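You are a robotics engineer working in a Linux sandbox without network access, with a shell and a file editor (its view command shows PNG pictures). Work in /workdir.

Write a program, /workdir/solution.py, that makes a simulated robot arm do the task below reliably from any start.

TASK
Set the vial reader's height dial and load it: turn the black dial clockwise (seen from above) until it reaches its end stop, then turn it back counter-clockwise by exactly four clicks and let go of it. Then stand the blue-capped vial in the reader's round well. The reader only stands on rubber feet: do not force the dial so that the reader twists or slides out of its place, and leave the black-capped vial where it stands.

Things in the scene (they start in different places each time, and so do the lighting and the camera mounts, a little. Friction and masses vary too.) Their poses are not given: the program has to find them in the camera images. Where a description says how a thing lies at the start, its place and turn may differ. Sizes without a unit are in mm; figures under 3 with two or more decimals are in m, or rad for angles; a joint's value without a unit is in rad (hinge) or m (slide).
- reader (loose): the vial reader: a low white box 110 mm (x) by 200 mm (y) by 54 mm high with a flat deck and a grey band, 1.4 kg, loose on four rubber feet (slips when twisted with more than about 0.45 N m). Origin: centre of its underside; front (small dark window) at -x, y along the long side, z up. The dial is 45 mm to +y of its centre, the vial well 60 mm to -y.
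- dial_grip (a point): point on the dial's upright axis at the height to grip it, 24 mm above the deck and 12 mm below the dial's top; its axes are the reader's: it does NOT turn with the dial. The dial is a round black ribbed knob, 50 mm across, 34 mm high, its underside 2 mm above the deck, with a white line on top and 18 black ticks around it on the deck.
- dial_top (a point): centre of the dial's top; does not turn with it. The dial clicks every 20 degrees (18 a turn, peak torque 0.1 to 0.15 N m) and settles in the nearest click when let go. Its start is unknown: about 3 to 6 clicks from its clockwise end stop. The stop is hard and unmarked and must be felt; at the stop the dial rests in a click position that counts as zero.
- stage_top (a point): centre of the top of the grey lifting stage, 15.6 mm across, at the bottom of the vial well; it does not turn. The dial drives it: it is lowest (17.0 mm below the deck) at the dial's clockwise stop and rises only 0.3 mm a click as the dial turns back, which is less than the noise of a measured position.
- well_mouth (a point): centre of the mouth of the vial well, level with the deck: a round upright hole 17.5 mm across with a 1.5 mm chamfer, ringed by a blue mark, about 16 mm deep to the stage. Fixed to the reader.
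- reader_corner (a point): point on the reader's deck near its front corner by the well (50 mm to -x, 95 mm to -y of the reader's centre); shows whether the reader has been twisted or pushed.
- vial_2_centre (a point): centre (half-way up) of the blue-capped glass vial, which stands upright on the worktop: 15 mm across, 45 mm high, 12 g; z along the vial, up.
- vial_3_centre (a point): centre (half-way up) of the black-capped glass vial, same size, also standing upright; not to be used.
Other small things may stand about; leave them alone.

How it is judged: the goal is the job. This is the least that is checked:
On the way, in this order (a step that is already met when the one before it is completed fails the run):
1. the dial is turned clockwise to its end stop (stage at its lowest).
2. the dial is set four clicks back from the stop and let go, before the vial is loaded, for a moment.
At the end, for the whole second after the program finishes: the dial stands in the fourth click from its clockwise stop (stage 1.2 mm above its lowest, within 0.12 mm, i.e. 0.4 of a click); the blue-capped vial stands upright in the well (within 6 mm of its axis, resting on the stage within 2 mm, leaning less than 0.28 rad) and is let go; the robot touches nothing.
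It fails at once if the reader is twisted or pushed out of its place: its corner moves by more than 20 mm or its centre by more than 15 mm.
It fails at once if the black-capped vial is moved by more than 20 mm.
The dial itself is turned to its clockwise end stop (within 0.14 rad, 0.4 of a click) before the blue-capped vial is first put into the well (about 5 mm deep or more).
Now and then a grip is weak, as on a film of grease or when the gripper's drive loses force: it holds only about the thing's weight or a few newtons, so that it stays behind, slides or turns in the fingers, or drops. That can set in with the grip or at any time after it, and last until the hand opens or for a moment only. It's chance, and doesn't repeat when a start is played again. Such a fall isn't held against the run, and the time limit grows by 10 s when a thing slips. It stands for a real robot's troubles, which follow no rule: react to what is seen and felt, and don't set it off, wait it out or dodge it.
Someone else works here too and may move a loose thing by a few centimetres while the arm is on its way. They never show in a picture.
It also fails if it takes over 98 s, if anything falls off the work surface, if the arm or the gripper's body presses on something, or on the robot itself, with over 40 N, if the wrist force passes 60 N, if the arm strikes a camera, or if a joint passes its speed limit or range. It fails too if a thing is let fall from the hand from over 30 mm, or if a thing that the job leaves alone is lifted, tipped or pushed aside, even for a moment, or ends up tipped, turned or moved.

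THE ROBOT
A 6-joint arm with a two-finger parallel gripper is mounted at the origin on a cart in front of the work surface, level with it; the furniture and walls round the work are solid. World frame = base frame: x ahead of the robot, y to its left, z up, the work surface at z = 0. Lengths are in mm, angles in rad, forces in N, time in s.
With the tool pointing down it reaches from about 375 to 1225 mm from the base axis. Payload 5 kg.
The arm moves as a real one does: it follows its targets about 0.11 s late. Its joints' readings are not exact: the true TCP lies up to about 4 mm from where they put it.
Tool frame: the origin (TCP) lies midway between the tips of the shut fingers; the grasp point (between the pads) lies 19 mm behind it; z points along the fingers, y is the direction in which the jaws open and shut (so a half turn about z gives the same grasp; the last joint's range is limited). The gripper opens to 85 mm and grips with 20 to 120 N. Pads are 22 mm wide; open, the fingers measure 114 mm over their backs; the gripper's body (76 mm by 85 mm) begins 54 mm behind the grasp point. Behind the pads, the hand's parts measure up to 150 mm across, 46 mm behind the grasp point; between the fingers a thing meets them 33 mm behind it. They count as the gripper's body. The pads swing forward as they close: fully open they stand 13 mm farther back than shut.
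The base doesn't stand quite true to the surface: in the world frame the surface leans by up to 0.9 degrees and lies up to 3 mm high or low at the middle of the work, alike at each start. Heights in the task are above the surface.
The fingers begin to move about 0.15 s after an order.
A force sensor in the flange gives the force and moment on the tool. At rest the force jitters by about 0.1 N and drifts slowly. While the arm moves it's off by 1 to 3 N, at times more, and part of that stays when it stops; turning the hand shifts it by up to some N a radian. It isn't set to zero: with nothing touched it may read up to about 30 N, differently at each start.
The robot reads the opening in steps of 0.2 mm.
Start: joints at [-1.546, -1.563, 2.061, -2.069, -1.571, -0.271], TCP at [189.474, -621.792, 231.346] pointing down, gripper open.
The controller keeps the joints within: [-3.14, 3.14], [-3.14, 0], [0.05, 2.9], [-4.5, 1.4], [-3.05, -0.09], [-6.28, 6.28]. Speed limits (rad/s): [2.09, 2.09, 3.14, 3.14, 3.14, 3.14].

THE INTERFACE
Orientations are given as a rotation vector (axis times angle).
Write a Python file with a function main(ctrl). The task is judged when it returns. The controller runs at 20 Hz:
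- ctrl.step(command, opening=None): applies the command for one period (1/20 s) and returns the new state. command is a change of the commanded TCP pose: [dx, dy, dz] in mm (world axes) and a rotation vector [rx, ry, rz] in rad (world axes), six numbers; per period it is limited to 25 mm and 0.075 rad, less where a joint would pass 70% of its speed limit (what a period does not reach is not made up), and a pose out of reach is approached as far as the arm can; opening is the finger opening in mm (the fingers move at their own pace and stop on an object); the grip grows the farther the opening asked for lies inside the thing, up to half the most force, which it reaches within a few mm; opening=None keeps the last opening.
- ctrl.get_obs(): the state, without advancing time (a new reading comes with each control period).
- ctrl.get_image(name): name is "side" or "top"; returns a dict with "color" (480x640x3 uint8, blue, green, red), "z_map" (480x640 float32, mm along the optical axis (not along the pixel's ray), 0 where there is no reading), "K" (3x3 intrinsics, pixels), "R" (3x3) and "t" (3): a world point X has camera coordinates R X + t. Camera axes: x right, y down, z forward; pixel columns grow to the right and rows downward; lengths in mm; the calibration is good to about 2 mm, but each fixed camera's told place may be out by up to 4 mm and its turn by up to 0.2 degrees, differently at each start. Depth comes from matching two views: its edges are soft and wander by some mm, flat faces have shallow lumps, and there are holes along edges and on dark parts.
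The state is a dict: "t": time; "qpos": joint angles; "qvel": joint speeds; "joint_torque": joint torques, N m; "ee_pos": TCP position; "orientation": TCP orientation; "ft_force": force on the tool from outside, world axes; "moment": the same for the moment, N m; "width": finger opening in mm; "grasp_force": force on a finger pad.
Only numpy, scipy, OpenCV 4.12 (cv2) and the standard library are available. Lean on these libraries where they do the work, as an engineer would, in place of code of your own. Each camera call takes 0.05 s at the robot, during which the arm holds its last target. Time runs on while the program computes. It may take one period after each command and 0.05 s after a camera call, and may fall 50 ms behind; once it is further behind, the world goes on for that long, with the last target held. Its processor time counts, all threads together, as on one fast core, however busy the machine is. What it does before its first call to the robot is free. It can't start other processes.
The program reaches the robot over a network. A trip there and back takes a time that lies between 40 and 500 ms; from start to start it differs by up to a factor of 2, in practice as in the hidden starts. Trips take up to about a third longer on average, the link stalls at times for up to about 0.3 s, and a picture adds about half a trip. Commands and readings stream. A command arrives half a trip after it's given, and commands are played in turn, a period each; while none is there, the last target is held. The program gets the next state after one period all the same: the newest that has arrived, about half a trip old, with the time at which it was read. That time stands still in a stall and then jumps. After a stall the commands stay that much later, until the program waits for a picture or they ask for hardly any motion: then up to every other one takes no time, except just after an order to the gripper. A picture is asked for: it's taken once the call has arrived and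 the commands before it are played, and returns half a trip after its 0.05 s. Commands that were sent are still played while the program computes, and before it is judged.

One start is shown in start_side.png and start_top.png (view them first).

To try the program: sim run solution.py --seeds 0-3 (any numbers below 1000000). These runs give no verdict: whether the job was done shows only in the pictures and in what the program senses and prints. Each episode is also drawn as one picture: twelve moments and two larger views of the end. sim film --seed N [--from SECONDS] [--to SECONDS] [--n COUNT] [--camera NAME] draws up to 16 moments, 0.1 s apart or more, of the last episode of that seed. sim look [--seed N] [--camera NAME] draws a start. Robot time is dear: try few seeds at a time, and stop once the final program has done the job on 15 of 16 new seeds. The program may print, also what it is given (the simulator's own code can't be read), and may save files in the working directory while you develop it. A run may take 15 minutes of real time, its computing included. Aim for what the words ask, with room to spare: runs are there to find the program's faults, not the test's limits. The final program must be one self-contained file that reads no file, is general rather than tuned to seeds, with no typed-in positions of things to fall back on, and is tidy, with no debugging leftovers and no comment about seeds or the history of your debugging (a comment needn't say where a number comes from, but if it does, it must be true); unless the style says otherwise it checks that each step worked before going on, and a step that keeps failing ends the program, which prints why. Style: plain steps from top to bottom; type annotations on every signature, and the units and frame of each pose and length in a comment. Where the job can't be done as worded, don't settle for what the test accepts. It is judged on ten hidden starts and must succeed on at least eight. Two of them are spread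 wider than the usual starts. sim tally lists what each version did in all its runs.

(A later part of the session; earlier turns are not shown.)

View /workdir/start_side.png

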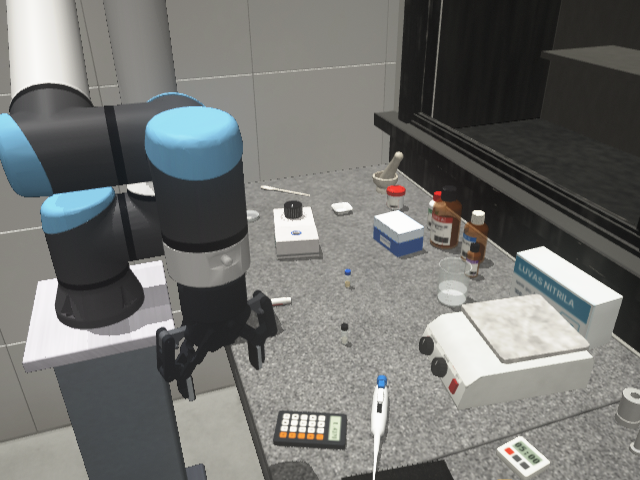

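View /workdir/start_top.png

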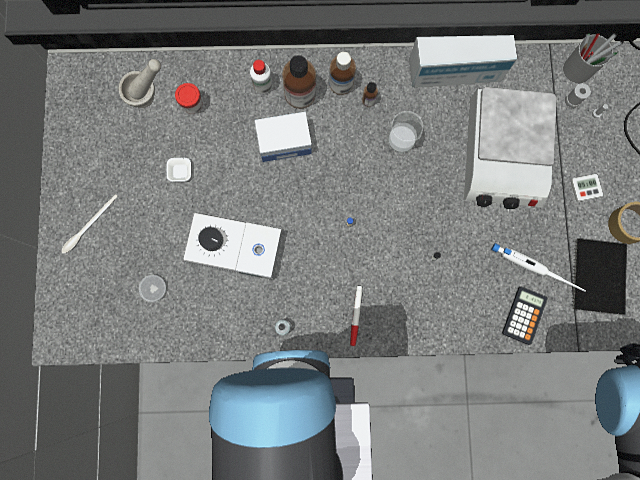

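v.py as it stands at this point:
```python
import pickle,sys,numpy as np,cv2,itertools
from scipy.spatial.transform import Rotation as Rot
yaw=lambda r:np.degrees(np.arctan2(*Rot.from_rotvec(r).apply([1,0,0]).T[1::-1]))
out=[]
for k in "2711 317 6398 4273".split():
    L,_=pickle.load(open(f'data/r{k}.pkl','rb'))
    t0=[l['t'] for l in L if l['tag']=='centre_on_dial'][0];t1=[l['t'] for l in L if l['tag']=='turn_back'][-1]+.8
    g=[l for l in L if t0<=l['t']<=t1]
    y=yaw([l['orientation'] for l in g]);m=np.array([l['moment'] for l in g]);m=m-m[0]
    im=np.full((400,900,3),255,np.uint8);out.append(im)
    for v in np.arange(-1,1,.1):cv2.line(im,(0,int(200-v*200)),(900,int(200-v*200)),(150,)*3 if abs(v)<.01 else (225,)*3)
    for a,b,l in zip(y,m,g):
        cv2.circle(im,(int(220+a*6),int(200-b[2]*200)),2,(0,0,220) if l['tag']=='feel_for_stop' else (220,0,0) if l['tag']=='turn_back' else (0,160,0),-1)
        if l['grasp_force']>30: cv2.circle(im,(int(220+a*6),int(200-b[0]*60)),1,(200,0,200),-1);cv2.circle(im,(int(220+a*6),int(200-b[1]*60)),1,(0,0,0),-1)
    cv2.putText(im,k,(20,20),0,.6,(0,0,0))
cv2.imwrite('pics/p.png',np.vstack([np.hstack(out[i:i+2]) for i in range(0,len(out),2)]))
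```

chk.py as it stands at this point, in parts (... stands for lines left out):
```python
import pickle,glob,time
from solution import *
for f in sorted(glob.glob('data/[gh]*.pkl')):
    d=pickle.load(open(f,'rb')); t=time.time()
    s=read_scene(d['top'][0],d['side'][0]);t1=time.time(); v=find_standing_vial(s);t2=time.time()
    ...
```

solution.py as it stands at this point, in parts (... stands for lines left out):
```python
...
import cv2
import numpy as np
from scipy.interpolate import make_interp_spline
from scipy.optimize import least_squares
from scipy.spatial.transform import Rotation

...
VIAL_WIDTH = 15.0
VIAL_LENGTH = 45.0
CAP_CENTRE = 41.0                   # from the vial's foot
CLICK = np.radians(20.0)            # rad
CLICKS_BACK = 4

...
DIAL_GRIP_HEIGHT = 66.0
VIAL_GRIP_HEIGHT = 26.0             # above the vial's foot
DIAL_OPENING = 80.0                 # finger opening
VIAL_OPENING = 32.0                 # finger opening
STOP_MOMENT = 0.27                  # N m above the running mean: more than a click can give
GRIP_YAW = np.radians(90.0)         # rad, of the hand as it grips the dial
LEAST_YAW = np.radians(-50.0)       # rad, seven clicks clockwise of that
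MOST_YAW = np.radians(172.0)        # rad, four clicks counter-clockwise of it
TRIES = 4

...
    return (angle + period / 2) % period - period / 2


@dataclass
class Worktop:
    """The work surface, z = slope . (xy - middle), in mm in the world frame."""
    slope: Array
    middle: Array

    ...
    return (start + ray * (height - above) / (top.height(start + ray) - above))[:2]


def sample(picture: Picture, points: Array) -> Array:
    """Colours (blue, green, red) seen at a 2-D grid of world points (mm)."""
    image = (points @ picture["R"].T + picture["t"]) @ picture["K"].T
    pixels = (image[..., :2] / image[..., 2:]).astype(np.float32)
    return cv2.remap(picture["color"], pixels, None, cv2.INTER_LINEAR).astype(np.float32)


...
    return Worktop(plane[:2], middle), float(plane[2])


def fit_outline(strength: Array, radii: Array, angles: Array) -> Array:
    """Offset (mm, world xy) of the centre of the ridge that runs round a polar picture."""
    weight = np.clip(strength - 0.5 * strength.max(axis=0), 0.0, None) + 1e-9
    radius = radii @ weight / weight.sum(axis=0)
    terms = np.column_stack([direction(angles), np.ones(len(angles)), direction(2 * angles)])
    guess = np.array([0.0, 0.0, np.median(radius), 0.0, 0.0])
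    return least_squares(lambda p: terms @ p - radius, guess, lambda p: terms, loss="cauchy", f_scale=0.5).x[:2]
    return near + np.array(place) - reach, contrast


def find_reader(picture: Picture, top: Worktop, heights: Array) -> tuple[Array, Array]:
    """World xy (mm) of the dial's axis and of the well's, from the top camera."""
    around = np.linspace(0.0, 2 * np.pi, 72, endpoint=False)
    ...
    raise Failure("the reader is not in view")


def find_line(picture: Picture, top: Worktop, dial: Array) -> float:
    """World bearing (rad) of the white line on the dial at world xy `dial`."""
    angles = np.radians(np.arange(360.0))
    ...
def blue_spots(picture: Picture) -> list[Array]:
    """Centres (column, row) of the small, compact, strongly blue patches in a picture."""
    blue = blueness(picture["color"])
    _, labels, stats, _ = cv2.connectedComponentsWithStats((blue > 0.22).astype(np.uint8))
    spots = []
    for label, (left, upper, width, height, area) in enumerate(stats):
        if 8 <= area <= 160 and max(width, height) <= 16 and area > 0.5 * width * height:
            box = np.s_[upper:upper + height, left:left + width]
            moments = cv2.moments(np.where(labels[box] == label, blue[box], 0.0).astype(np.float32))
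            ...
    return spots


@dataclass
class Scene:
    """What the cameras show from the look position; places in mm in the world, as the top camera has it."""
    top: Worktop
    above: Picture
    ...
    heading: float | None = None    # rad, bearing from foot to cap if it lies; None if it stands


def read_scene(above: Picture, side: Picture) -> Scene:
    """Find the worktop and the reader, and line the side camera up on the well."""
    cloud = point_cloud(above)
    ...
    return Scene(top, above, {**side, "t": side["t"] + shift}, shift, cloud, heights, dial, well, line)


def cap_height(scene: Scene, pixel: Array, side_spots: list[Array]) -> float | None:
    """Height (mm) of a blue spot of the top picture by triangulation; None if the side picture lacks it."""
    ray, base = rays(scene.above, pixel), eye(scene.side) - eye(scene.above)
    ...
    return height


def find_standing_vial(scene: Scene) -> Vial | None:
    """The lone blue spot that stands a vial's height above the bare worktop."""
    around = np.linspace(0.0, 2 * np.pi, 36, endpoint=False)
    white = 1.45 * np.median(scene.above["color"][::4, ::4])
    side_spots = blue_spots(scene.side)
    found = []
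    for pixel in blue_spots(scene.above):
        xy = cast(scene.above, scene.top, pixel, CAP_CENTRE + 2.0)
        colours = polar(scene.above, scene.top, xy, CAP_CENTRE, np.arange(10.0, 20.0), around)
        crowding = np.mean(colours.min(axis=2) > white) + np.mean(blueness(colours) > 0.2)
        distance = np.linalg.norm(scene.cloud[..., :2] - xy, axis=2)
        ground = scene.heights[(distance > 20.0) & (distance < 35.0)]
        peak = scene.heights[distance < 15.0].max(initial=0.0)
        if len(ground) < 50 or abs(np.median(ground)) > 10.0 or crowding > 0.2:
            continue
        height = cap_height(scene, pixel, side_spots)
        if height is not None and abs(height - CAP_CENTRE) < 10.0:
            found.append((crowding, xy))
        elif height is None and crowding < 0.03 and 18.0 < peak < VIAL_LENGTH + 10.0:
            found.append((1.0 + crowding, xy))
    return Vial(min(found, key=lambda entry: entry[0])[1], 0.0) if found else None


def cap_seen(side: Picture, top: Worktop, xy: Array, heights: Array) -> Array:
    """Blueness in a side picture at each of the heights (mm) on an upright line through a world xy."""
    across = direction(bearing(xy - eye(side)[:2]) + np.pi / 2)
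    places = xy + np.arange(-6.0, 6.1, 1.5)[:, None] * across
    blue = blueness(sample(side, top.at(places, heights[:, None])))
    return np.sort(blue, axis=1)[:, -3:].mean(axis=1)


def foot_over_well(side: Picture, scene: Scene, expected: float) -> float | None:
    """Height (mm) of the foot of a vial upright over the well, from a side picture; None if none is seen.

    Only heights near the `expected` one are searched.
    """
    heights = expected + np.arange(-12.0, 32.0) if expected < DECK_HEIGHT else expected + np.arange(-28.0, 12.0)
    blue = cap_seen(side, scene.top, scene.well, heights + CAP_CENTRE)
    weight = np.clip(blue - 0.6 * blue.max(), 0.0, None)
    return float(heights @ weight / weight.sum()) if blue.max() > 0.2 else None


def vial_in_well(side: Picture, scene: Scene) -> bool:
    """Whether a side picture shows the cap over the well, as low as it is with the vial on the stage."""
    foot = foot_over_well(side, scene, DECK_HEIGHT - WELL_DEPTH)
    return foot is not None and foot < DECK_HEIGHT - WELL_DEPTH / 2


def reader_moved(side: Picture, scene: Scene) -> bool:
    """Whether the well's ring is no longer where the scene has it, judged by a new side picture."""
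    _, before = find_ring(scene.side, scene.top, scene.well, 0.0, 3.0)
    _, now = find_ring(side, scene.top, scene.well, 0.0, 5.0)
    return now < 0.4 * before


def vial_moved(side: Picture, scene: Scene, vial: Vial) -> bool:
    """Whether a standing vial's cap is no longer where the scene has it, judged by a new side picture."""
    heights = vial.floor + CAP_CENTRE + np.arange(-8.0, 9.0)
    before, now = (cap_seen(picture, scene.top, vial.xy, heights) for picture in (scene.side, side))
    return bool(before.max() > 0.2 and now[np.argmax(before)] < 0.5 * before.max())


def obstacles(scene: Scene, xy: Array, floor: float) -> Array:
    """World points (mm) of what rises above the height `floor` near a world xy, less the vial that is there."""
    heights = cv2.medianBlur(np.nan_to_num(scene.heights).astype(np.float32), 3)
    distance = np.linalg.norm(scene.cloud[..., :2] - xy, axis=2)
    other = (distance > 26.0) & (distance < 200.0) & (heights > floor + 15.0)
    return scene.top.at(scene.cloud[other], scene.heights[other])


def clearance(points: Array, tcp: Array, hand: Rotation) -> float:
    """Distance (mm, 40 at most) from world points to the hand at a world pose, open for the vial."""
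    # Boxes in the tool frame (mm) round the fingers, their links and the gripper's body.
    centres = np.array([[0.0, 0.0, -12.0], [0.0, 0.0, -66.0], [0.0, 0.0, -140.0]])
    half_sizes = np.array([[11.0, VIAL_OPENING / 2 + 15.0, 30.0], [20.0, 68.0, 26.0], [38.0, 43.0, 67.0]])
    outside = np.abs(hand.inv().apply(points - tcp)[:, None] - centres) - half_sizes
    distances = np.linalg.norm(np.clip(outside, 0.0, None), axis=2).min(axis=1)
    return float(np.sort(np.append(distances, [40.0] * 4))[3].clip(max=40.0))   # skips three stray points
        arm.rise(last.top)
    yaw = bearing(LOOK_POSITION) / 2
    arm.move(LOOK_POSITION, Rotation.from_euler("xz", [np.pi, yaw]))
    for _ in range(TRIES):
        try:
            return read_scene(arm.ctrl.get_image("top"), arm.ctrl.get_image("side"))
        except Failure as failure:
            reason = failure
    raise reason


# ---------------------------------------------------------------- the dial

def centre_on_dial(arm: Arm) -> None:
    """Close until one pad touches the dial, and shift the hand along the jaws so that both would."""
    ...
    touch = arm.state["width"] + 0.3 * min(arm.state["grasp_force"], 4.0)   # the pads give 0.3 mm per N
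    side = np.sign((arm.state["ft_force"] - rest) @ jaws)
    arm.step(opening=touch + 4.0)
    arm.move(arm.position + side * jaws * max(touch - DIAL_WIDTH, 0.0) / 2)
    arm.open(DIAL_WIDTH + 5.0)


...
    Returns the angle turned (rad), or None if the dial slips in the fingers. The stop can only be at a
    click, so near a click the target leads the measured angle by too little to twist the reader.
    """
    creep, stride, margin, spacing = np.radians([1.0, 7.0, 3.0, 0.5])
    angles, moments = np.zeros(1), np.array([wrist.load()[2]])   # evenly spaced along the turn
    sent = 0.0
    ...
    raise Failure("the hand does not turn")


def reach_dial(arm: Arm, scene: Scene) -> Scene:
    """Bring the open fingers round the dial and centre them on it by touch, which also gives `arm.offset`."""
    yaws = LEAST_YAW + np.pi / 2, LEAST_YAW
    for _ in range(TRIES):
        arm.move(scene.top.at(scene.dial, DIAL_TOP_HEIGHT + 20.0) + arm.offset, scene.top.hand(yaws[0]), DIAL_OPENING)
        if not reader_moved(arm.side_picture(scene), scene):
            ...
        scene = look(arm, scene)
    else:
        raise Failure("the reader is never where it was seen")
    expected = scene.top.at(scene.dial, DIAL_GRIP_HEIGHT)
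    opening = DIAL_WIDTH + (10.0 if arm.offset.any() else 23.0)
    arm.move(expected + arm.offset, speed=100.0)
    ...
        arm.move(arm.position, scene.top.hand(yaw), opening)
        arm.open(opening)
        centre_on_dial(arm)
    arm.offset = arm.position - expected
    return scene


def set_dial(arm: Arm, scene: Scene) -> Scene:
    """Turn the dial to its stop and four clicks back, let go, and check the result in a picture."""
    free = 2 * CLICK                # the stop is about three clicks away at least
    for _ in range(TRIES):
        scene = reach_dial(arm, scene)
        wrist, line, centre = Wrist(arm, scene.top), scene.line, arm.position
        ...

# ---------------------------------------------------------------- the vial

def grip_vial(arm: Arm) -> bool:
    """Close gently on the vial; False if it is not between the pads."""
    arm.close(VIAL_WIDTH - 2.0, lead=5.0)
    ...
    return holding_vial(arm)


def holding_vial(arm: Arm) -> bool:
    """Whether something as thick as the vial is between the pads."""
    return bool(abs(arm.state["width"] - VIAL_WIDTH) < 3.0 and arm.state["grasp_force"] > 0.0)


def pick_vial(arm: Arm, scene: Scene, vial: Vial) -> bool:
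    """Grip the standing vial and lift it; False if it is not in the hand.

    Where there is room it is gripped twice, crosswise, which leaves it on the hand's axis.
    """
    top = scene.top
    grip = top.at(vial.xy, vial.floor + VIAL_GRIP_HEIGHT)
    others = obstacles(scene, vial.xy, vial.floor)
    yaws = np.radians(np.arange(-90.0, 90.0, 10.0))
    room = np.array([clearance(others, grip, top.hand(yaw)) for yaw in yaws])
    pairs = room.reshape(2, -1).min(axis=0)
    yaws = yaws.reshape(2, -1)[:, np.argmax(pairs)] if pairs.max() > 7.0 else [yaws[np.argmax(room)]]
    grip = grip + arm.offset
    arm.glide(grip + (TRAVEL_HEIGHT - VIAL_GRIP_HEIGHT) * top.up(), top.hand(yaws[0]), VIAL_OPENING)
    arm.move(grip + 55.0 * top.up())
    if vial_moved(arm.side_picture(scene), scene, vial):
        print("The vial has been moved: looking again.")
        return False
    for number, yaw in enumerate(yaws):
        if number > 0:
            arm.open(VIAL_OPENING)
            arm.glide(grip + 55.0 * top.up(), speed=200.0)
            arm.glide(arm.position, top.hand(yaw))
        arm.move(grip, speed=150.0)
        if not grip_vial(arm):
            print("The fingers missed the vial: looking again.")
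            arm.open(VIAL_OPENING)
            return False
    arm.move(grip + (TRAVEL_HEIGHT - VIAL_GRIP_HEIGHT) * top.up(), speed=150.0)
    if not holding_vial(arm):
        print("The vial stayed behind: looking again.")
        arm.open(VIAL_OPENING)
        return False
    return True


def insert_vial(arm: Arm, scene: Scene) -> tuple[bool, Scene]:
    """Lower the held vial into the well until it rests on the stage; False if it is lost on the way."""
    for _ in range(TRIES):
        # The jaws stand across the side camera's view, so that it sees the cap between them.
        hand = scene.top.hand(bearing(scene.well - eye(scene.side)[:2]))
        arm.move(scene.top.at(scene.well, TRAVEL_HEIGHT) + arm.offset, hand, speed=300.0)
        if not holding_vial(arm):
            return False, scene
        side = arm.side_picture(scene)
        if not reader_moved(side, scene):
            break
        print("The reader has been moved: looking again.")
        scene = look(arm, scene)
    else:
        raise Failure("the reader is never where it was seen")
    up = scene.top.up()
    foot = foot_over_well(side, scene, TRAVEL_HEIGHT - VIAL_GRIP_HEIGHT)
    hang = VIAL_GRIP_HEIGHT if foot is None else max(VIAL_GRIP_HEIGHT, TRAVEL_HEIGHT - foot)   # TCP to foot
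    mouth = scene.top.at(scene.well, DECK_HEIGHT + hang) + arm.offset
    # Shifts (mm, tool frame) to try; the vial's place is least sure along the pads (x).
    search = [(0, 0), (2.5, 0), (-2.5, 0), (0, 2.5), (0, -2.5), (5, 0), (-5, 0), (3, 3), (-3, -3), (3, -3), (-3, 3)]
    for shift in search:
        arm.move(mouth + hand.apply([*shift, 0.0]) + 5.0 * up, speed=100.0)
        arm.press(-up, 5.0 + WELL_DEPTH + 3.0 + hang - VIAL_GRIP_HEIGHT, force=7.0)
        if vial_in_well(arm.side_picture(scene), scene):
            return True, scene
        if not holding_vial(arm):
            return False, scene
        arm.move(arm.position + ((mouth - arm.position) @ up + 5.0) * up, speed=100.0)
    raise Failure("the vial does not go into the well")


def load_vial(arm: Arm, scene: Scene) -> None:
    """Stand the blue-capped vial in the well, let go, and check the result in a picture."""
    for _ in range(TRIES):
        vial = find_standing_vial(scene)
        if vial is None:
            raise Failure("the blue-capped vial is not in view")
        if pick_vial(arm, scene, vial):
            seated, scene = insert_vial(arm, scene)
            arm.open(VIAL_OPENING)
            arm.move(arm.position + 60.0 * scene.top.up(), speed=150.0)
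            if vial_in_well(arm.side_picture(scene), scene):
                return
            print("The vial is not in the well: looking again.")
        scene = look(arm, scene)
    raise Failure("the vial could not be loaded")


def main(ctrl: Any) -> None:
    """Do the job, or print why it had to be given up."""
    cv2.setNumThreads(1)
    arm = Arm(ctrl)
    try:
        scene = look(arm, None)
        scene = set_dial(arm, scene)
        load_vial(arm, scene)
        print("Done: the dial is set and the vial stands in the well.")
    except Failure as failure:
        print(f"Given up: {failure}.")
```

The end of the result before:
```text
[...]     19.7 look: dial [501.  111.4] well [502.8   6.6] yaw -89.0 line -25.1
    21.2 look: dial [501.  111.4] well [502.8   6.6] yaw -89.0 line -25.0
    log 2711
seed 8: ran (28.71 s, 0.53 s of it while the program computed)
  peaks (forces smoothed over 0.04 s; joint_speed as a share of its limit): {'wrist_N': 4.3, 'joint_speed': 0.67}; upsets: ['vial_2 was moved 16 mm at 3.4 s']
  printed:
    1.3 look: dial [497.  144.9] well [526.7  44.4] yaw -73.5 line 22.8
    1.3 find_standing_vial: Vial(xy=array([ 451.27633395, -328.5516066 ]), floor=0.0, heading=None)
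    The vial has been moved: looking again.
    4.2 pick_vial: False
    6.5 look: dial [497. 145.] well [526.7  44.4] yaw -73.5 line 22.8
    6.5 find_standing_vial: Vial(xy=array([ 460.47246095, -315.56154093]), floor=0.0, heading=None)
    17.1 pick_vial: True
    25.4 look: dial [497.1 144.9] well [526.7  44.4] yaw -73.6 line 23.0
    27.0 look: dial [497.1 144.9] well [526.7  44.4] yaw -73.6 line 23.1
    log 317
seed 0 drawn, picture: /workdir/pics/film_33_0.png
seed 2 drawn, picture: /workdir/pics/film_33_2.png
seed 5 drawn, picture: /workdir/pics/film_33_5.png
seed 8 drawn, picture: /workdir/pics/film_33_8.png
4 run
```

```bash
cd /workdir; for k in 6554 492 2711 317; do cp data/r$k.pkl data/lay$k.pkl; done; cat > v.py <<'E'
import pickle,glob
from solution import *
R=[]
for k in (6554,492,2711,317):
    _,ims=pickle.load(open(f'data/lay{k}.pkl','rb'))
    old=blue_spots(ims[0][3]); row=[]
    for a,b in ((ims[-4],ims[-3]),(ims[-2],ims[-1])):
        s=read_scene(a[3],b[3])
        for p in blue_spots(s.above):
            if min(np.linalg.norm(p-o) for o in old)>3: 
                h=cap_height(s,p,blue_spots(s.side)); print(k,p.round(1),h,cast(s.above,s.top,p,h or 8).round(1))
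                if 100<p[1]<350:q=p
        u,v=q.astype(int); row.append(cv2.resize(s.above['color'][v-30:v+30,u-30:u+30],None,fx=7,fy=7,interpolation=cv2.INTER_NEAREST))
    c=s.above['color'][v-30:v+30,u-30:u+30]
    row.append(cv2.resize(cv2.applyColorMap(np.clip(128+blueness(c)*500,0,255).astype(np.uint8),cv2.COLORMAP_JET),None,fx=7,fy=7,interpolation=cv2.INTER_NEAREST))
    x=s.side['K']@(s.side['R']@s.top.at(cast(s.above,s.top,q,30),30.)+s.side['t']);u,v=(x[:2]/x[2]).astype(int)
    row.append(cv2.resize(s.side['color'][v-30:v+30,u-30:u+30],None,fx=7,fy=7,interpolation=cv2.INTER_NEAREST))
    R.append(np.hstack(row))
cv2.imwrite('pics/a.png',np.vstack(R))
E
python3 v.py
```

View /workdir/pics/a.png

```text
6554 [326.5 238.1] 6.638925864205846 [548.3 -45.4]
6554 [ 52.  467.5] None [ 42.7 544.7]
6554 [326.5 238.1] 6.581266161094148 [548.2 -45.4]
492 [352.9 181.5] 6.3607764476325155 [ 665.7 -125.7]
492 [352.9 181.5] 6.400174001436536 [ 665.8 -125.6]
2711 [494.   87.9] None [ 908.1 -480.2]
2711 [304.7 259.6] 61.01540599251704 [480.7 -11.4]
2711 [494.2  87.7] None [ 908.3 -480.7]
2711 [304.7 259.6] 61.054954239928364 [480.8 -11.4]
317 [286.  246.8] None [523.7  25.5]
317 [286.  246.8] None [523.7  25.5]
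```

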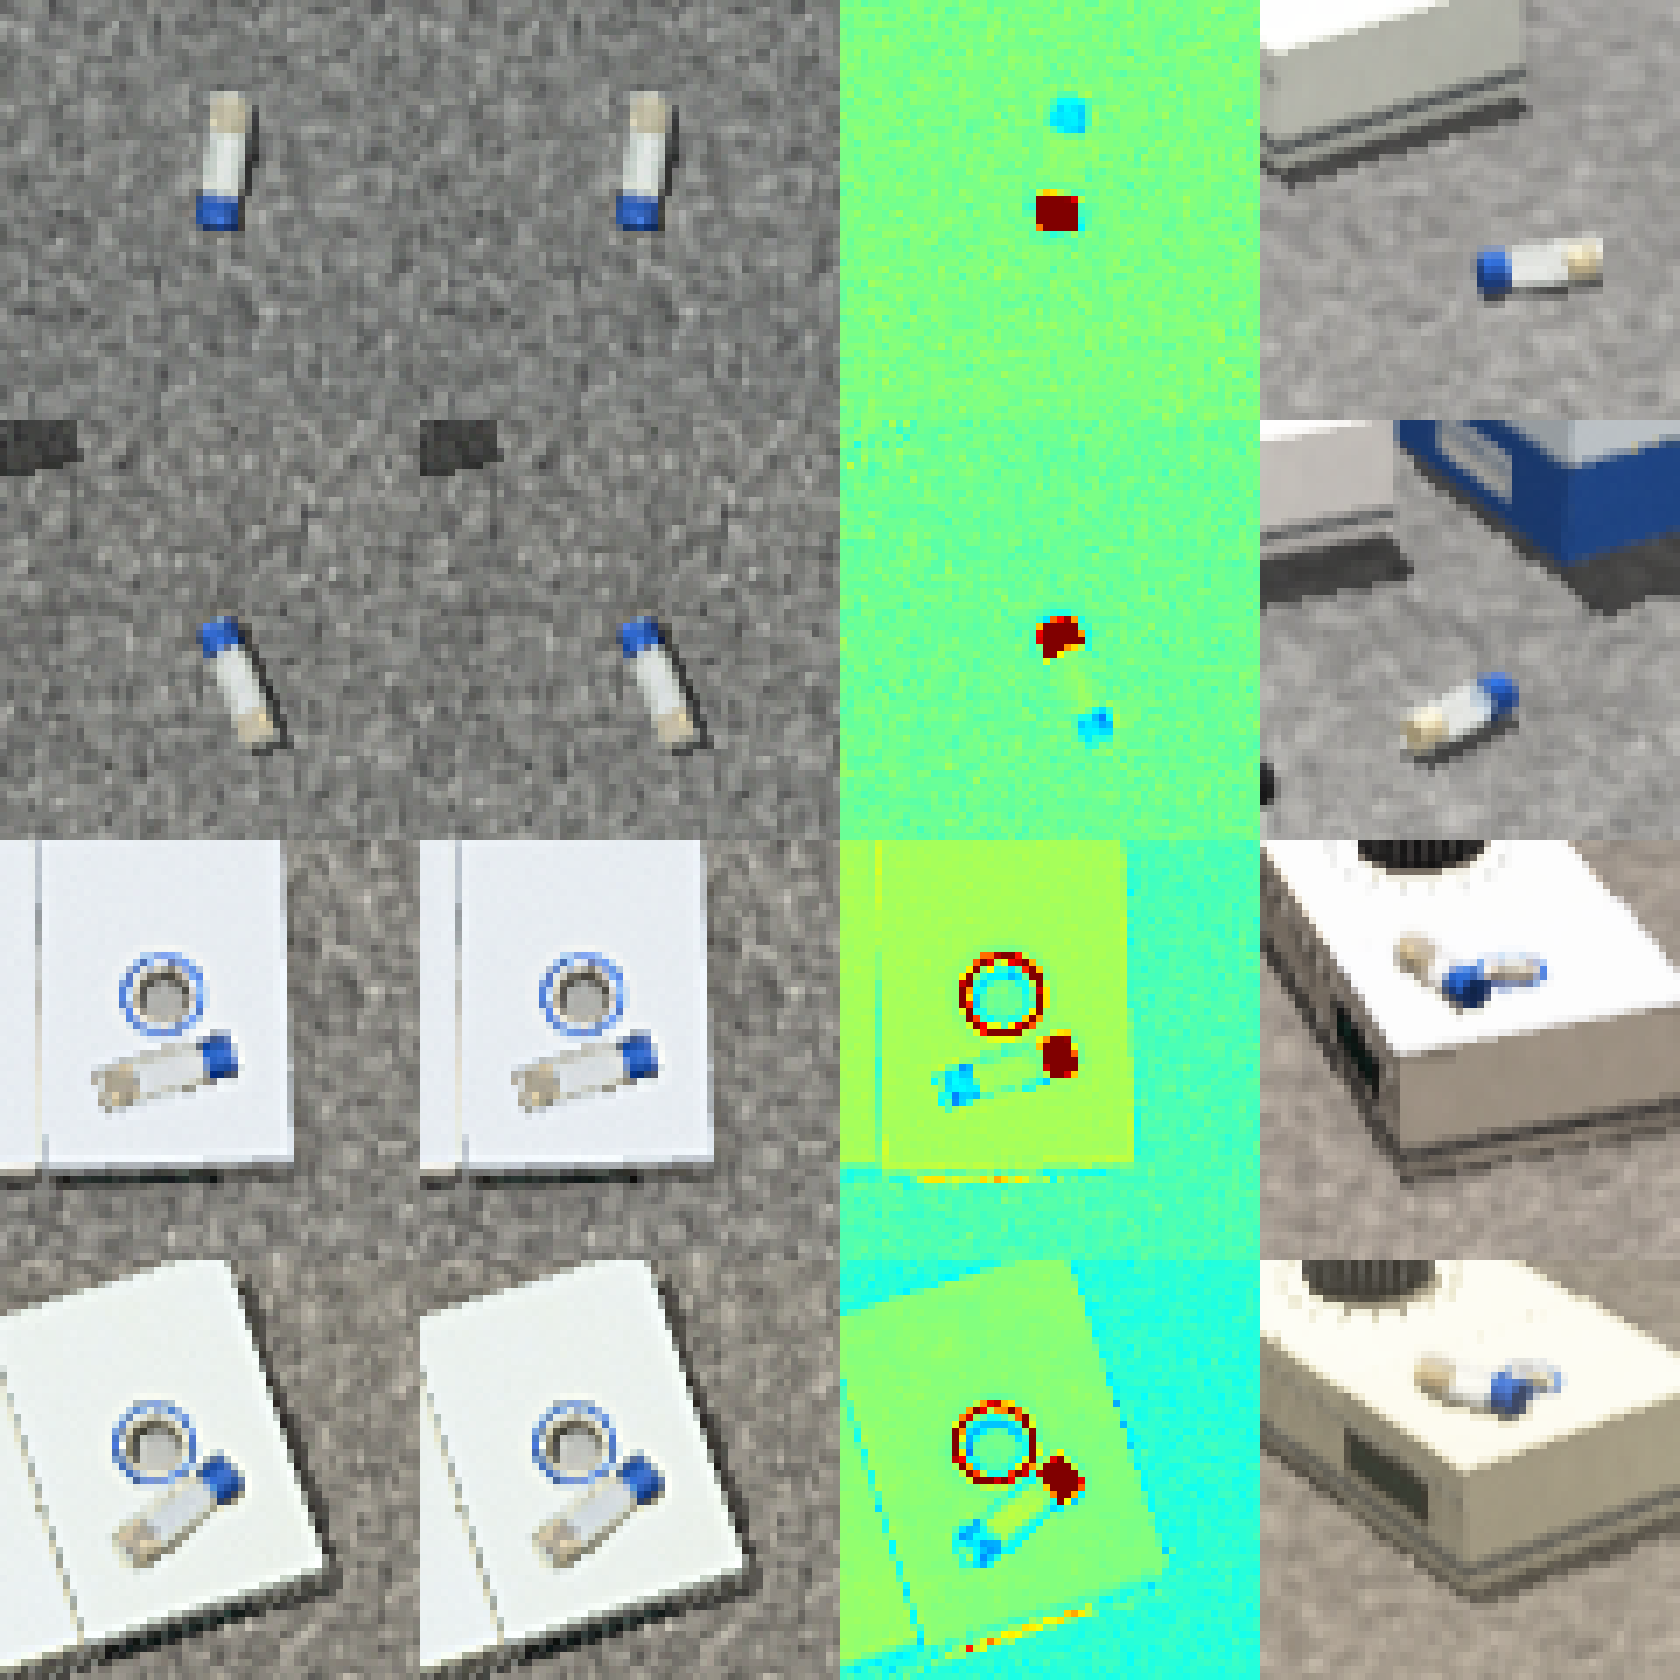

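```bash
cd /workdir; python3 - <<'E'
s=open('solution.py').read()
def rep(a,b):
    global s
    assert s.count(a)==1,a
    s=s.replace(a,b)
def between(a,b,new):
    global s
    s=s[:s.index(a)]+new+s[s.index(b):]
rep("CLICK = np","LIQUID_TO_CAP = 32.0                # from the middle of the tan liquid to the cap's\nCLICK = np")
rep("VIAL_OPENING = 32.0                 # finger opening\n","VIAL_OPENING = 32.0                 # finger opening\nVIAL_SQUEEZE = 13.0                 # finger opening asked for to hold the vial\nHAND_LENGTH = 330.0                 # TCP to wrist\nLEAST_REACH = 385.0                 # base axis to wrist\n")
rep('''def sample(picture: Picture, points: Array) -> Array:
    """Colours (blue, green, red) seen at a 2-D grid of world points (mm)."""
    image = (points @ picture["R"].T + picture["t"]) @ picture["K"].T
    pixels = (image[..., :2] / image[..., 2:]).astype(np.float32)
''','''def project(picture: Picture, points: Array) -> Array:
    """Pixels (column, row) of world points (mm)."""
    image = (points @ picture["R"].T + picture["t"]) @ picture["K"].T
    return image[..., :2] / image[..., 2:]


def sample(picture: Picture, points: Array) -> Array:
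    """Colours (blue, green, red) seen at a 2-D grid of world points (mm)."""
    pixels = project(picture, points).astype(np.float32)
''')
between("def find_reader(","def find_line(",'''def find_dial(picture: Picture, top: Worktop, heights: Array) -> Array:
    """World xy (mm) of the dial's axis: a dark patch as high as the dial, with white deck all round."""
    brightness = picture["color"].max(axis=2)
    # Pixels without depth count as dial: dark parts leave holes.
    knob = ~(heights < DECK_HEIGHT + 12.0) & ~(heights > DIAL_TOP_HEIGHT + 20.0) & (brightness < 110)
    knob = cv2.morphologyEx(knob.astype(np.uint8), cv2.MORPH_CLOSE, np.ones((3, 3), np.uint8))
    _, _, stats, centres = cv2.connectedComponentsWithStats(knob)
    found = []
    for area, pixel in zip(stats[1:, cv2.CC_STAT_AREA], centres[1:]):
        if 150 < area < 800:
            xy = cast(picture, top, pixel, DIAL_MID_HEIGHT)
            deck = polar(picture, top, xy, DECK_HEIGHT, np.array([38.0, 43.0]), AROUND)
            found.append((np.percentile(deck.min(axis=2), 30), xy))
    whiteness, dial = max(found, key=lambda entry: entry[0], default=(0.0, None))
    if whiteness < 1.15 * np.median(brightness):
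        raise Failure("the dial is not in view")
    radii = np.arange(18.0, 36.0, 0.25)
    for _ in range(3):
        grey = polar(picture, top, dial, DIAL_MID_HEIGHT, radii, AROUND).mean(axis=2)
        dial = dial + fit_outline(np.gradient(grey, axis=0) / (grey + 60.0), radii)
    return dial


def find_well(picture: Picture, top: Worktop, dial: Array) -> Array | None:
    """World xy (mm) of the well's axis, given the dial's; None if its ring is not clearly seen."""
    well, contrast = find_ring(picture, top, dial, DIAL_TO_WELL - 3.0, DIAL_TO_WELL + 3.0)
    radii = np.arange(8.0, 17.0, 0.25)
    for _ in range(2):
        well = well + fit_outline(blueness(polar(picture, top, well, DECK_HEIGHT, radii, AROUND)), radii)
    return well if contrast > 0.06 and abs(np.linalg.norm(well - dial) - DIAL_TO_WELL) < 2.0 else None


''')
rep('''def fit_outline(strength: Array, radii: Array, angles: Array) -> Array:
    """Offset (mm, world xy) of the centre of the ridge that runs round a polar picture."""''','''def fit_outline(strength: Array, radii: Array) -> Array:
    """Offset (mm, world xy) of the centre of the ridge that runs round a polar picture over `radii` (mm)."""''')
rep("np.column_stack([direction(angles), np.ones(len(angles)), direction(2 * angles)])","np.column_stack([direction(AROUND), np.ones(len(AROUND)), direction(2 * AROUND)])")
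rep("TRIES = 4\n","TRIES = 4\n\nAROUND = np.radians(np.arange(0.0, 360.0, 5.0))     # rad, world bearings at which circles are sampled\n")
rep('''    _, labels, stats, _ = cv2.connectedComponentsWithStats((blue > 0.22).astype(np.uint8))
''','''    solid = cv2.morphologyEx((blue > 0.22).astype(np.uint8), cv2.MORPH_OPEN, np.ones((3, 3), np.uint8))
    _, labels, stats, _ = cv2.connectedComponentsWithStats(solid)
''')
rep("if 8 <= area <= 160 and","if area <= 160 and")
rep('''long axis


@dataclass''','''long axis

    def floor(self, xy: Array) -> float:
        """Height (mm) of what a thing at a world xy rests on: the reader's deck or the worktop."""
        along = (self.well - self.dial) / DIAL_TO_WELL
        offset = xy - (self.dial + 45.0 * along)
        on_deck = abs(offset @ along) < 100.0 and abs(offset @ [-along[1], along[0]]) < 55.0
        return DECK_HEIGHT if on_deck else 0.0


@dataclass''')
between("def read_scene(","def cap_height(",'''def read_scene(above: Picture, side: Picture, last: Scene | None) -> Scene:
    """Find the reader. The first scene also fits the worktop and lines the side camera up on the well."""
    cloud = point_cloud(above)
    top, depth_error = fit_worktop(cloud)
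    heights = top.height(cloud) - depth_error
    top = top if last is None else last.top
    dial = find_dial(above, top, heights)
    well = find_well(above, top, dial)
    if well is None and last is not None and np.linalg.norm(dial - last.dial) < 2.0:
        well = last.well            # a dropped vial may cover the ring
    if well is None:
        raise Failure("the well is not in view")
    if last is None:
        well_from_side, _ = find_ring(side, top, well, 0.0, 25.0)
        shift = side["R"] @ (top.at(well_from_side, 0.0) - top.at(well, 0.0))
    else:
        shift = last.side_shift
    line = wrap(find_line(above, top, dial) - bearing(well - dial))
    return Scene(top, above, {**side, "t": side["t"] + shift}, shift, cloud, heights, dial, well, line)


''')
between("def find_standing_vial(","def vial_in_well(",'''def find_standing_vial(scene: Scene) -> Vial | None:
    """The lone blue spot that is a vial's height above the bare worktop or the deck."""
    white = 1.45 * np.median(scene.above["color"][::4, ::4])
    side_spots = blue_spots(scene.side)
    found = []
    for pixel in blue_spots(scene.above):
        height = cap_height(scene, pixel, side_spots)
        # From above, the cap's top is seen more than its side.
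        xy = cast(scene.above, scene.top, pixel, DECK_HEIGHT + CAP_CENTRE + 2.0)
        if scene.floor(xy) > 0.0 and height is not None and abs(height - DECK_HEIGHT - CAP_CENTRE) < 8.0:
            return Vial(xy, DECK_HEIGHT)
        xy = cast(scene.above, scene.top, pixel, CAP_CENTRE + 2.0)
        colours = polar(scene.above, scene.top, xy, CAP_CENTRE, np.arange(10.0, 20.0), AROUND)
        crowding = np.mean(colours.min(axis=2) > white) + np.mean(blueness(colours) > 0.2)
        distance = np.linalg.norm(scene.cloud[..., :2] - xy, axis=2)
        ground = scene.heights[(distance > 20.0) & (distance < 35.0)]
        peak = scene.heights[distance < 15.0].max(initial=0.0)
        if len(ground) < 50 or abs(np.median(ground)) > 10.0 or crowding > 0.2:
            continue
        if height is not None and abs(height - CAP_CENTRE) < 10.0:
            found.append((crowding, xy))
        elif height is None and crowding < 0.03 and 18.0 < peak < VIAL_LENGTH + 10.0:
            found.append((1.0 + crowding, xy))      # hidden from the side camera: second choice
    return Vial(min(found, key=lambda entry: entry[0])[1], 0.0) if found else None


def find_fallen_vial(scene: Scene, earlier: Scene) -> Vial | None:
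    """The blue spot that an earlier scene lacks and that has the vial's tan liquid lying beside it."""
    known = np.reshape(blue_spots(earlier.above), (-1, 2))
    angles = np.radians(np.arange(360.0))
    vial, best = None, 0.035
    for pixel in blue_spots(scene.above):
        floor = scene.floor(cast(scene.above, scene.top, pixel, DECK_HEIGHT))
        xy = cast(scene.above, scene.top, pixel, floor + VIAL_WIDTH / 2)
        near = scene.heights[np.linalg.norm(scene.cloud[..., :2] - xy, axis=2) < 10.0]
        if (np.linalg.norm(known - pixel, axis=1) < 3.0).any() or not (np.abs(near - floor) < 20.0).any():
            continue
        radii = LIQUID_TO_CAP + np.arange(-3.0, 4.0)
        warmth = -blueness(polar(scene.above, scene.top, xy, floor + VIAL_WIDTH / 2, radii, angles)).mean(axis=0)
        warmth = uniform_filter1d(warmth, 15, mode="wrap")
        contrast = warmth - np.maximum(np.roll(warmth, 25), np.roll(warmth, -25))
        contrast[np.linalg.norm(xy + LIQUID_TO_CAP * direction(angles) - scene.well, axis=1) < 9.0] = 0.0
        if contrast.max() > best:
            vial, best = Vial(xy, floor, wrap(angles[np.argmax(contrast)] + np.pi)), contrast.max()
    return vial


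def foot_over_well(side: Picture, scene: Scene, least: float, most: float) -> float | None:
    """Height (mm, between `least` and `most`) of the foot of a vial upright over the well, going by its cap."""
    heights = np.arange(least, most)
    across = direction(bearing(scene.well - eye(side)[:2]) + np.pi / 2)
    places = scene.well + np.arange(-6.0, 6.1, 1.5)[:, None] * across
    blue = blueness(sample(side, scene.top.at(places, heights[:, None] + CAP_CENTRE)))
    blue = np.sort(blue, axis=1)[:, -3:].mean(axis=1)
    weight = np.clip(blue - 0.6 * blue.max(), 0.0, None)
    return float(heights @ weight / weight.sum()) if blue.max() > 0.2 else None


''')
rep("from scipy.optimize","from scipy.ndimage import uniform_filter1d\nfrom scipy.optimize")
rep('''    foot = foot_over_well(side, scene, DECK_HEIGHT - WELL_DEPTH)
    return foot is not None and foot < DECK_HEIGHT - WELL_DEPTH / 2
''','''    stage = DECK_HEIGHT - WELL_DEPTH
    foot = foot_over_well(side, scene, stage - 14.0, DECK_HEIGHT + 16.0)
    return foot is not None and abs(foot - stage) < WELL_DEPTH / 2
''')
between("def vial_moved(","def obstacles(",'''def vial_moved(side: Picture, scene: Scene, vial: Vial) -> bool:
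    """Whether the blue spots round a standing vial's cap differ between the scene and a new side picture."""
    cap = project(side, scene.top.at(vial.xy, vial.floor + CAP_CENTRE))
    before, now = ([spot for spot in blue_spots(picture) if np.linalg.norm(spot - cap) < 25.0]
                   for picture in (scene.side, side))
    return len(before) != len(now) or any(np.linalg.norm(old - new) > 2.0 for old, new in zip(before, now))


''')
rep("(distance < 200.0)","(distance < HAND_LENGTH + 60.0)")
between("    # Boxes in the tool frame","    outside = np.abs",'''    # Boxes in the tool frame (mm) round the fingers, their links, the gripper's body and the wrist.
    centres = np.array([[0.0, 0.0, -12.0], [0.0, 0.0, -66.0], [0.0, 0.0, -120.0], [0.0, 0.0, -280.0]])
    half_sizes = np.array([[11.0, VIAL_OPENING / 2 + 15.0, 30.0], [20.0, 68.0, 26.0],
                           [38.0, 43.0, 47.0], [60.0, 60.0, 113.0]])
''')
rep("    other = (distance > 26.0) & (distance < HAND_LENGTH + 60.0) & (heights > floor + 15.0)\n","    other = (distance > 26.0) & (distance < reach) & (heights > floor + 15.0)\n")
rep('''def obstacles(scene: Scene, xy: Array, floor: float) -> Array:
    """World points (mm) of what rises above the height `floor` near a world xy, less the vial that is there."""''','''def obstacles(scene: Scene, xy: Array, floor: float, reach: float) -> Array:
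    """World points (mm) of what rises above the height `floor` within `reach` mm of a vial at a world xy."""''')
rep('ctrl.get_image("side"))\n        except','ctrl.get_image("side"), last)\n        except')
rep('''# ---------------------------------------------------------------- the dial
''','''def approach_reader(arm: Arm, scene: Scene, place: Callable[[Scene], Array], hand: Rotation) -> Scene:
    """Bring the TCP to a world place (mm) over the reader, and look again if the reader has been moved."""
    confirmed = False
    for _ in range(TRIES):
        arm.move(place(scene) + arm.offset, hand)
        if confirmed or not reader_moved(arm.side_picture(scene), scene):
            return scene
        print("The reader seems to have been moved: looking again.")
        last, scene = scene, look(arm, scene)
        confirmed = np.linalg.norm(scene.well - last.well) < 3.0
    raise Failure("the reader is never where it was seen")


# ---------------------------------------------------------------- the dial
''')
between("    for _ in range(TRIES):\n        arm.move(scene.top.at(scene.dial","    expected = scene.top.at",'''    arm.step(opening=DIAL_OPENING)
    scene = approach_reader(arm, scene, lambda s: s.top.at(s.dial, DIAL_TOP_HEIGHT + 20.0), scene.top.hand(yaws[0]))
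''')
rep('''    arm.move(arm.position + side * jaws * max(touch - DIAL_WIDTH, 0.0) / 2)
    arm.open(DIAL_WIDTH + 5.0)
''','''    arm.move(arm.position + side * jaws * max(touch - DIAL_WIDTH, 0.0) / 2)
''')
rep('''    arm.offset = arm.position - expected
''','''    arm.offset = arm.position - expected
    arm.open(DIAL_WIDTH + 5.0)
''')
rep("np.radians([1.0, 7.0, 3.0, 0.5])","np.radians([0.8, 7.0, 3.0, 0.5])")
between("def grip_vial(","def main(",'''def holding_vial(arm: Arm) -> bool:
    """Whether something as thick as the vial is between the pads."""
    width = arm.state["width"]
    return bool(width < VIAL_WIDTH + 3.0 and (arm.state["grasp_force"] > 0.0 or width > VIAL_SQUEEZE + 0.3))


def grip_vial(arm: Arm) -> bool:
    """Close gently on the vial; False, with the fingers open, if it is not firmly between the pads."""
    for _ in range(TRIES):
        arm.close(VIAL_SQUEEZE, lead=5.0)
        arm.step(opening=VIAL_SQUEEZE)
        firm = arm.wait(lambda: arm.state["grasp_force"] > 12.0, 1.5)
        held = holding_vial(arm)
        if firm and held:
            return True
        arm.open(VIAL_OPENING)
        if not held:
            break
    print("The fingers get no hold of the vial.")
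    return False


def lift_vial(arm: Arm, top: Worktop) -> bool:
    """Raise the gripped vial to the travel height; False, with the fingers open, if it stays behind."""
    arm.move(top.at(arm.position, TRAVEL_HEIGHT), speed=150.0)
    if holding_vial(arm):
        return True
    print("The vial stayed behind.")
    arm.open(VIAL_OPENING)
    return False


def pick_vial(arm: Arm, scene: Scene, vial: Vial, confirmed: bool) -> bool:
    """Grip the standing vial and lift it; False if it is not in the hand, or has moved and is not `confirmed`.

    Where there is room it is gripped twice, crosswise, which leaves it on the hand's axis.
    """
    top = scene.top
    grip = top.at(vial.xy, vial.floor + VIAL_GRIP_HEIGHT)
    others = obstacles(scene, vial.xy, vial.floor, 130.0)
    yaws = np.radians(np.arange(-90.0, 90.0, 10.0))
    room = np.array([clearance(others, grip, top.hand(yaw)) for yaw in yaws])
    pairs = room.reshape(2, -1).min(axis=0)
    yaws = yaws.reshape(2, -1)[:, np.argmax(pairs)] if pairs.max() > 7.0 else [yaws[np.argmax(room)]]
    grip = grip + arm.offset
    hover = grip + 55.0 * top.up()
    arm.glide(top.at(grip, TRAVEL_HEIGHT), top.hand(yaws[0]), VIAL_OPENING)
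    arm.move(hover)
    if not confirmed and vial_moved(arm.side_picture(scene), scene, vial):
        print("The vial seems to have been moved.")
        return False
    for number, yaw in enumerate(yaws):
        if number > 0:
            arm.open(VIAL_OPENING)
            arm.glide(hover, speed=200.0)
            arm.glide(hover, top.hand(yaw))
        arm.move(grip, speed=150.0)
        if not grip_vial(arm):
            return False
    return lift_vial(arm, top)


def put_down(arm: Arm, top: Worktop, xy: Array, hand: Rotation) -> None:
    """Stand the held vial on the worktop at a world xy (mm), with the hand as given, and let go."""
    arm.move(top.at(xy, TRAVEL_HEIGHT) + arm.offset, hand)
    arm.move(top.at(xy, VIAL_GRIP_HEIGHT + 6.0) + arm.offset, speed=150.0)
    arm.press(-top.up(), 20.0, force=3.0)
    arm.open(VIAL_OPENING)


def best_lean(scene: Scene, tcp: Array, floor: float, leans: list[tuple[float, float]]) -> tuple[float, float]:
    """The first (yaw, tilt) pair (rad) that leaves the hand ample room at a world TCP (mm), else the roomiest."""
    others = obstacles(scene, tcp[:2], floor, HAND_LENGTH)[::2]
    room = [min(clearance(others, tcp, scene.top.hand(yaw, tilt)), 15.0)
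            if np.linalg.norm(tcp[:2] + HAND_LENGTH * np.sin(tilt) * direction(yaw)) > LEAST_REACH else 0.0
            for yaw, tilt in leans]
    if max(room) == 0.0:
        raise Failure("there is no room to stand the fallen vial up")
    return leans[np.argmax(room)]


def stand_vial_up(arm: Arm, scene: Scene, vial: Vial, home: Array) -> None:
    """Take the lying vial with the wrist leaning over its cap, swing it upright and stand it at world xy `home`."""
    top = scene.top
    xy = vial.xy - (CAP_CENTRE - VIAL_GRIP_HEIGHT) * direction(vial.heading)
    tilts = np.radians([40.0, 30.0, 20.0, 10.0])
    yaw, tilt = best_lean(scene, top.at(xy, vial.floor + VIAL_WIDTH / 2), vial.floor,
                          [(vial.heading, tilt) for tilt in tilts])
    # A quarter turn about the jaws' axis makes the vial upright. The wrist then leans sideways as seen from the base.
    swung = max(tilt - np.pi / 2, np.radians(-70.0))
    yaws = sorted((bearing(home) + side * np.radians(turn) for side in (1, -1) for turn in (90, 110, 130, 150)),
                  key=lambda other: abs(other - yaw))
    last_yaw, _ = best_lean(scene, top.at(home, VIAL_GRIP_HEIGHT), 0.0, [(other, swung) for other in yaws])

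    arm.glide(top.at(xy, TRAVEL_HEIGHT + 30.0), top.hand(yaw / 2), VIAL_OPENING)
    arm.glide(top.at(xy, TRAVEL_HEIGHT), top.hand(yaw, tilt))
    arm.move(top.at(xy, vial.floor + VIAL_WIDTH) + arm.offset, speed=150.0)
    if not arm.press(-top.up(), VIAL_WIDTH + 6.0, force=3.0):
        raise Failure("the fingertips do not find what the vial lies on")
    arm.move(arm.position + 2.5 * top.up())
    if grip_vial(arm) and lift_vial(arm, top):
        arm.glide(top.at(home, TRAVEL_HEIGHT), top.hand(yaw))
        arm.glide(arm.position, top.hand((yaw + last_yaw) / 2))
        arm.glide(arm.position, top.hand(last_yaw))
        put_down(arm, top, home, top.hand(last_yaw, swung))
        yaw = last_yaw
    arm.rise(top)
    arm.glide(arm.position, top.hand(yaw / 2))


def insert_vial(arm: Arm, scene: Scene) -> bool:
    """Lower the vial, held over the well, until it rests on the stage; False if it does not get there."""
    up = scene.top.up()
    foot = foot_over_well(arm.side_picture(scene), scene, DECK_HEIGHT + 25.0, TRAVEL_HEIGHT - 15.0)
    slid = 0.0 if foot is None else max(TRAVEL_HEIGHT - VIAL_GRIP_HEIGHT - foot, 0.0)   # mm, down in the fingers
    start = scene.top.at(scene.well, DECK_HEIGHT + VIAL_GRIP_HEIGHT + slid + 3.0) + arm.offset
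    # Shifts (mm, tool frame) to try; the vial's place is least sure along the pads (x).
    for shift in [(0.0, 0.0), (3.0, 0.0), (-3.0, 0.0), (0.0, 3.0), (0.0, -3.0), (6.0, 0.0), (-6.0, 0.0)]:
        if not holding_vial(arm):
            break
        arm.move(start + arm.rotation.apply([*shift, 0.0]), speed=100.0)
        blocked = arm.press(-up, slid + WELL_DEPTH + 6.0, force=7.0)
        if vial_in_well(arm.side_picture(scene), scene):
            return True
        arm.move(arm.position + (start - arm.position) @ up * up, speed=100.0)
        if not blocked:
            break                   # the vial has given way in the fingers
    return False


def load_vial(arm: Arm, scene: Scene) -> None:
    """Stand the blue-capped vial in the well, let go, and check the result in a picture."""
    first, home = scene, None       # home: world xy (mm) at which the vial last stood on the worktop
    for _ in range(TRIES + 2):
        vial = find_standing_vial(scene) or find_fallen_vial(scene, first)
        if vial is None or (home is None and vial.heading is not None):
            raise Failure("the blue-capped vial is not in view")
        if vial.heading is not None:
            print("The vial has fallen over: standing it up.")
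            stand_vial_up(arm, scene, vial, home)
        else:
            confirmed = home is not None and np.linalg.norm(vial.xy - home) < 3.0
            home = vial.xy if home is None or vial.floor == 0.0 else home
            if pick_vial(arm, scene, vial, confirmed):
                pick_hand = arm.rotation
                # The jaws stand across the side camera's view, so that it sees the cap between them.
                hand = scene.top.hand(bearing(scene.well - eye(scene.side)[:2]))
                scene = approach_reader(arm, scene, lambda s: s.top.at(s.well, TRAVEL_HEIGHT), hand)
                if not insert_vial(arm, scene) and holding_vial(arm):
                    print("The vial does not go into the well: putting it back for a new grip.")
                    arm.rise(scene.top)
                    put_down(arm, scene.top, home, pick_hand)
                else:
                    arm.open(VIAL_OPENING)
                    arm.move(scene.top.at(arm.position, TRAVEL_HEIGHT), speed=150.0)
                    if vial_in_well(arm.side_picture(scene), scene):
                        return
                    print("The vial has been lost on the way.")
        scene = look(arm, scene)
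    raise Failure("the vial could not be loaded")


''')
open('solution.py','w').write(s)
w=open('wrap.txt').read()
w=w.replace("'foot_over_well']","'foot_over_well','best_lean']").replace("    if isinstance(r,tuple): return r[0]\n","    if isinstance(r,tuple): return np.degrees(r).round()\n")
open('wrap.txt','w').write(w)
E
cat > chk.py <<'E'
import pickle,glob,time
from solution import *
np.set_printoptions(precision=1,suppress=True)
for f in sorted(glob.glob('data/[gh]*.pkl')):
    d=pickle.load(open(f,'rb'))
    s=read_scene(d['top'][0],d['side'][0],None); v=find_standing_vial(s)
    print(s.dial,s.well,v.xy,find_fallen_vial(s,s),end=' | ')
    print(round(np.percentile(polar(s.above,s.top,s.dial,54.,np.array([38.,43]),AROUND).min(2),30)/np.median(s.above['color'].max(2)),2), [cap_height(s,p,blue_spots(s.side)) for p in blue_spots(s.above) if np.linalg.norm(cast(s.above,s.top,p,43.)-v.xy)<1])
for k in (6554,492,2711,317):
    _,ims=pickle.load(open(f'data/lay{k}.pkl','rb'))
    a=read_scene(ims[0][3],ims[1][3],None); s=read_scene(ims[-2][3],ims[-1][3],a)
    v=find_fallen_vial(s,a); print(find_standing_vial(s),v,v and np.degrees(v.heading))
# sensitivity of the moved checks: shift the real hover pictures by a pretended move
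for f in sorted(glob.glob('data/r*.pkl')):
    _,ims=pickle.load(open(f,'rb'))
    h=[i for i in ims if i[1]=='reach_dial']
    if not h: continue
    s=read_scene(ims[0][3],ims[1][3],None); sd=h[0][3]
    mv=lambda sd,d:{**sd,'t':sd['t']+s.side_shift-sd['R']@np.r_[d,0]}
    b=find_ring(s.side,s.top,s.well,0,3)[1]
    out=[round(find_ring(mv(sd,[0,0]),s.top,s.well,0,5)[1]/b,2)]+[round(max(find_ring(mv(sd,r*direction(a)),s.top,s.well,0,5)[1]/b for a in AROUND[::3]),2) for r in (12,16,22,30)]
    print(f,out,[vial_moved(mv(i[3],[0,0]),s,find_standing_vial(s)) for i in ims if i[1]=='pick_vial'])
E
python3 chk.py
```

```text
[526.2 211.8] [548.9 110. ] [ 595.3 -170.7] None | 2.02 [40.22610860690108]
[593.2 182.9] [612.1  79.6] [ 465.2 -199.4] None | 2.03 [41.04679493656577]
[626.  141.7] [627.1  36.6] [ 625. -260.] None | 1.94 [38.55933161337047]
[524.9  79.1] [552.8 -22.1] [ 460.  -258.5] None | 2.03 [41.421614289560814]
[582.5 154.4] [589.8  50. ] [ 497.7 -197.9] None | 1.77 [38.832916349499435]
[521.1 225.5] [480.  128.7] [474.1 -86.8] None | 1.75 [40.96133588797499]
[501.  111.3] [502.8   6.6] [ 592.7 -317.4] None | 1.8 [37.6400949237771]
[497. 145.] [526.7  44.4] [ 451.2 -328.5] None | 1.75 [41.92096791268704]
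[595.9 212.2] [589.1 107.5] [ 671.8 -196.1] None | 1.93 [39.083202062005505]
[559.8 155.8] [570.6  51.4] [ 540.2 -445.6] None | 1.98 [41.55035293710379]
[566.9 127.3] [519.2  33.5] [435.4 -88.1] None | 1.91 [42.47164635709512]
[642.2 142. ] [587.7  52.7] [ 441.4 -242.6] None | 1.95 [41.26188112871196]
[562.2   7.3] [564.9 -97.9] [ 406.9 -350.4] None | 1.84 [40.22677418789772]
[523.4  -9.1] [ 495.3 -110. ] [ 629.8 -212.7] None | 1.93 [40.52530164560649]
[443.5  22.5] [487.2 -73.1] [ 532.2 -333.7] None | 1.92 [40.910122071823224]
[514.4  30.4] [473.8 -66. ] [ 568.3 -290.4] None | 2.08 [39.48360938299873]
None Vial(xy=array([548.1, -45.4]), floor=0.0, heading=np.float64(3.0019663134302466)) 172.0
None Vial(xy=array([ 665.7, -125.4]), floor=0.0, heading=np.float64(0.3665191429188095)) 21.000000000000018
None Vial(xy=array([481.8, -11.1]), floor=54.0, heading=np.float64(-1.239183768915975)) -71.00000000000006
None Vial(xy=array([513.8,  23.2]), floor=54.0, heading=np.float64(-0.8203047484373354)) -47.00000000000003
data/r14785.pkl [1.1, 0.12, 0.23, 0.26, 0.18] [False]
data/r1762.pkl [1.01, 0.32, 0.26, 0.39, 0.29] [False]
data/r3483.pkl [1.11, 0.23, 0.25, 0.31, 0.2] [False]
data/r4273.pkl [0.89, 0.28, 0.23, 0.32, 0.18] [False]
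data/r5878.pkl [1.02, 0.15, 0.24, 0.27, 0.22] [True]
data/r6327.pkl [1.06, 0.07, 0.26, 0.28, 0.19] [False]
data/r6398.pkl [1.06, 0.14, 0.22, 0.26, 0.17] [True, True]
```

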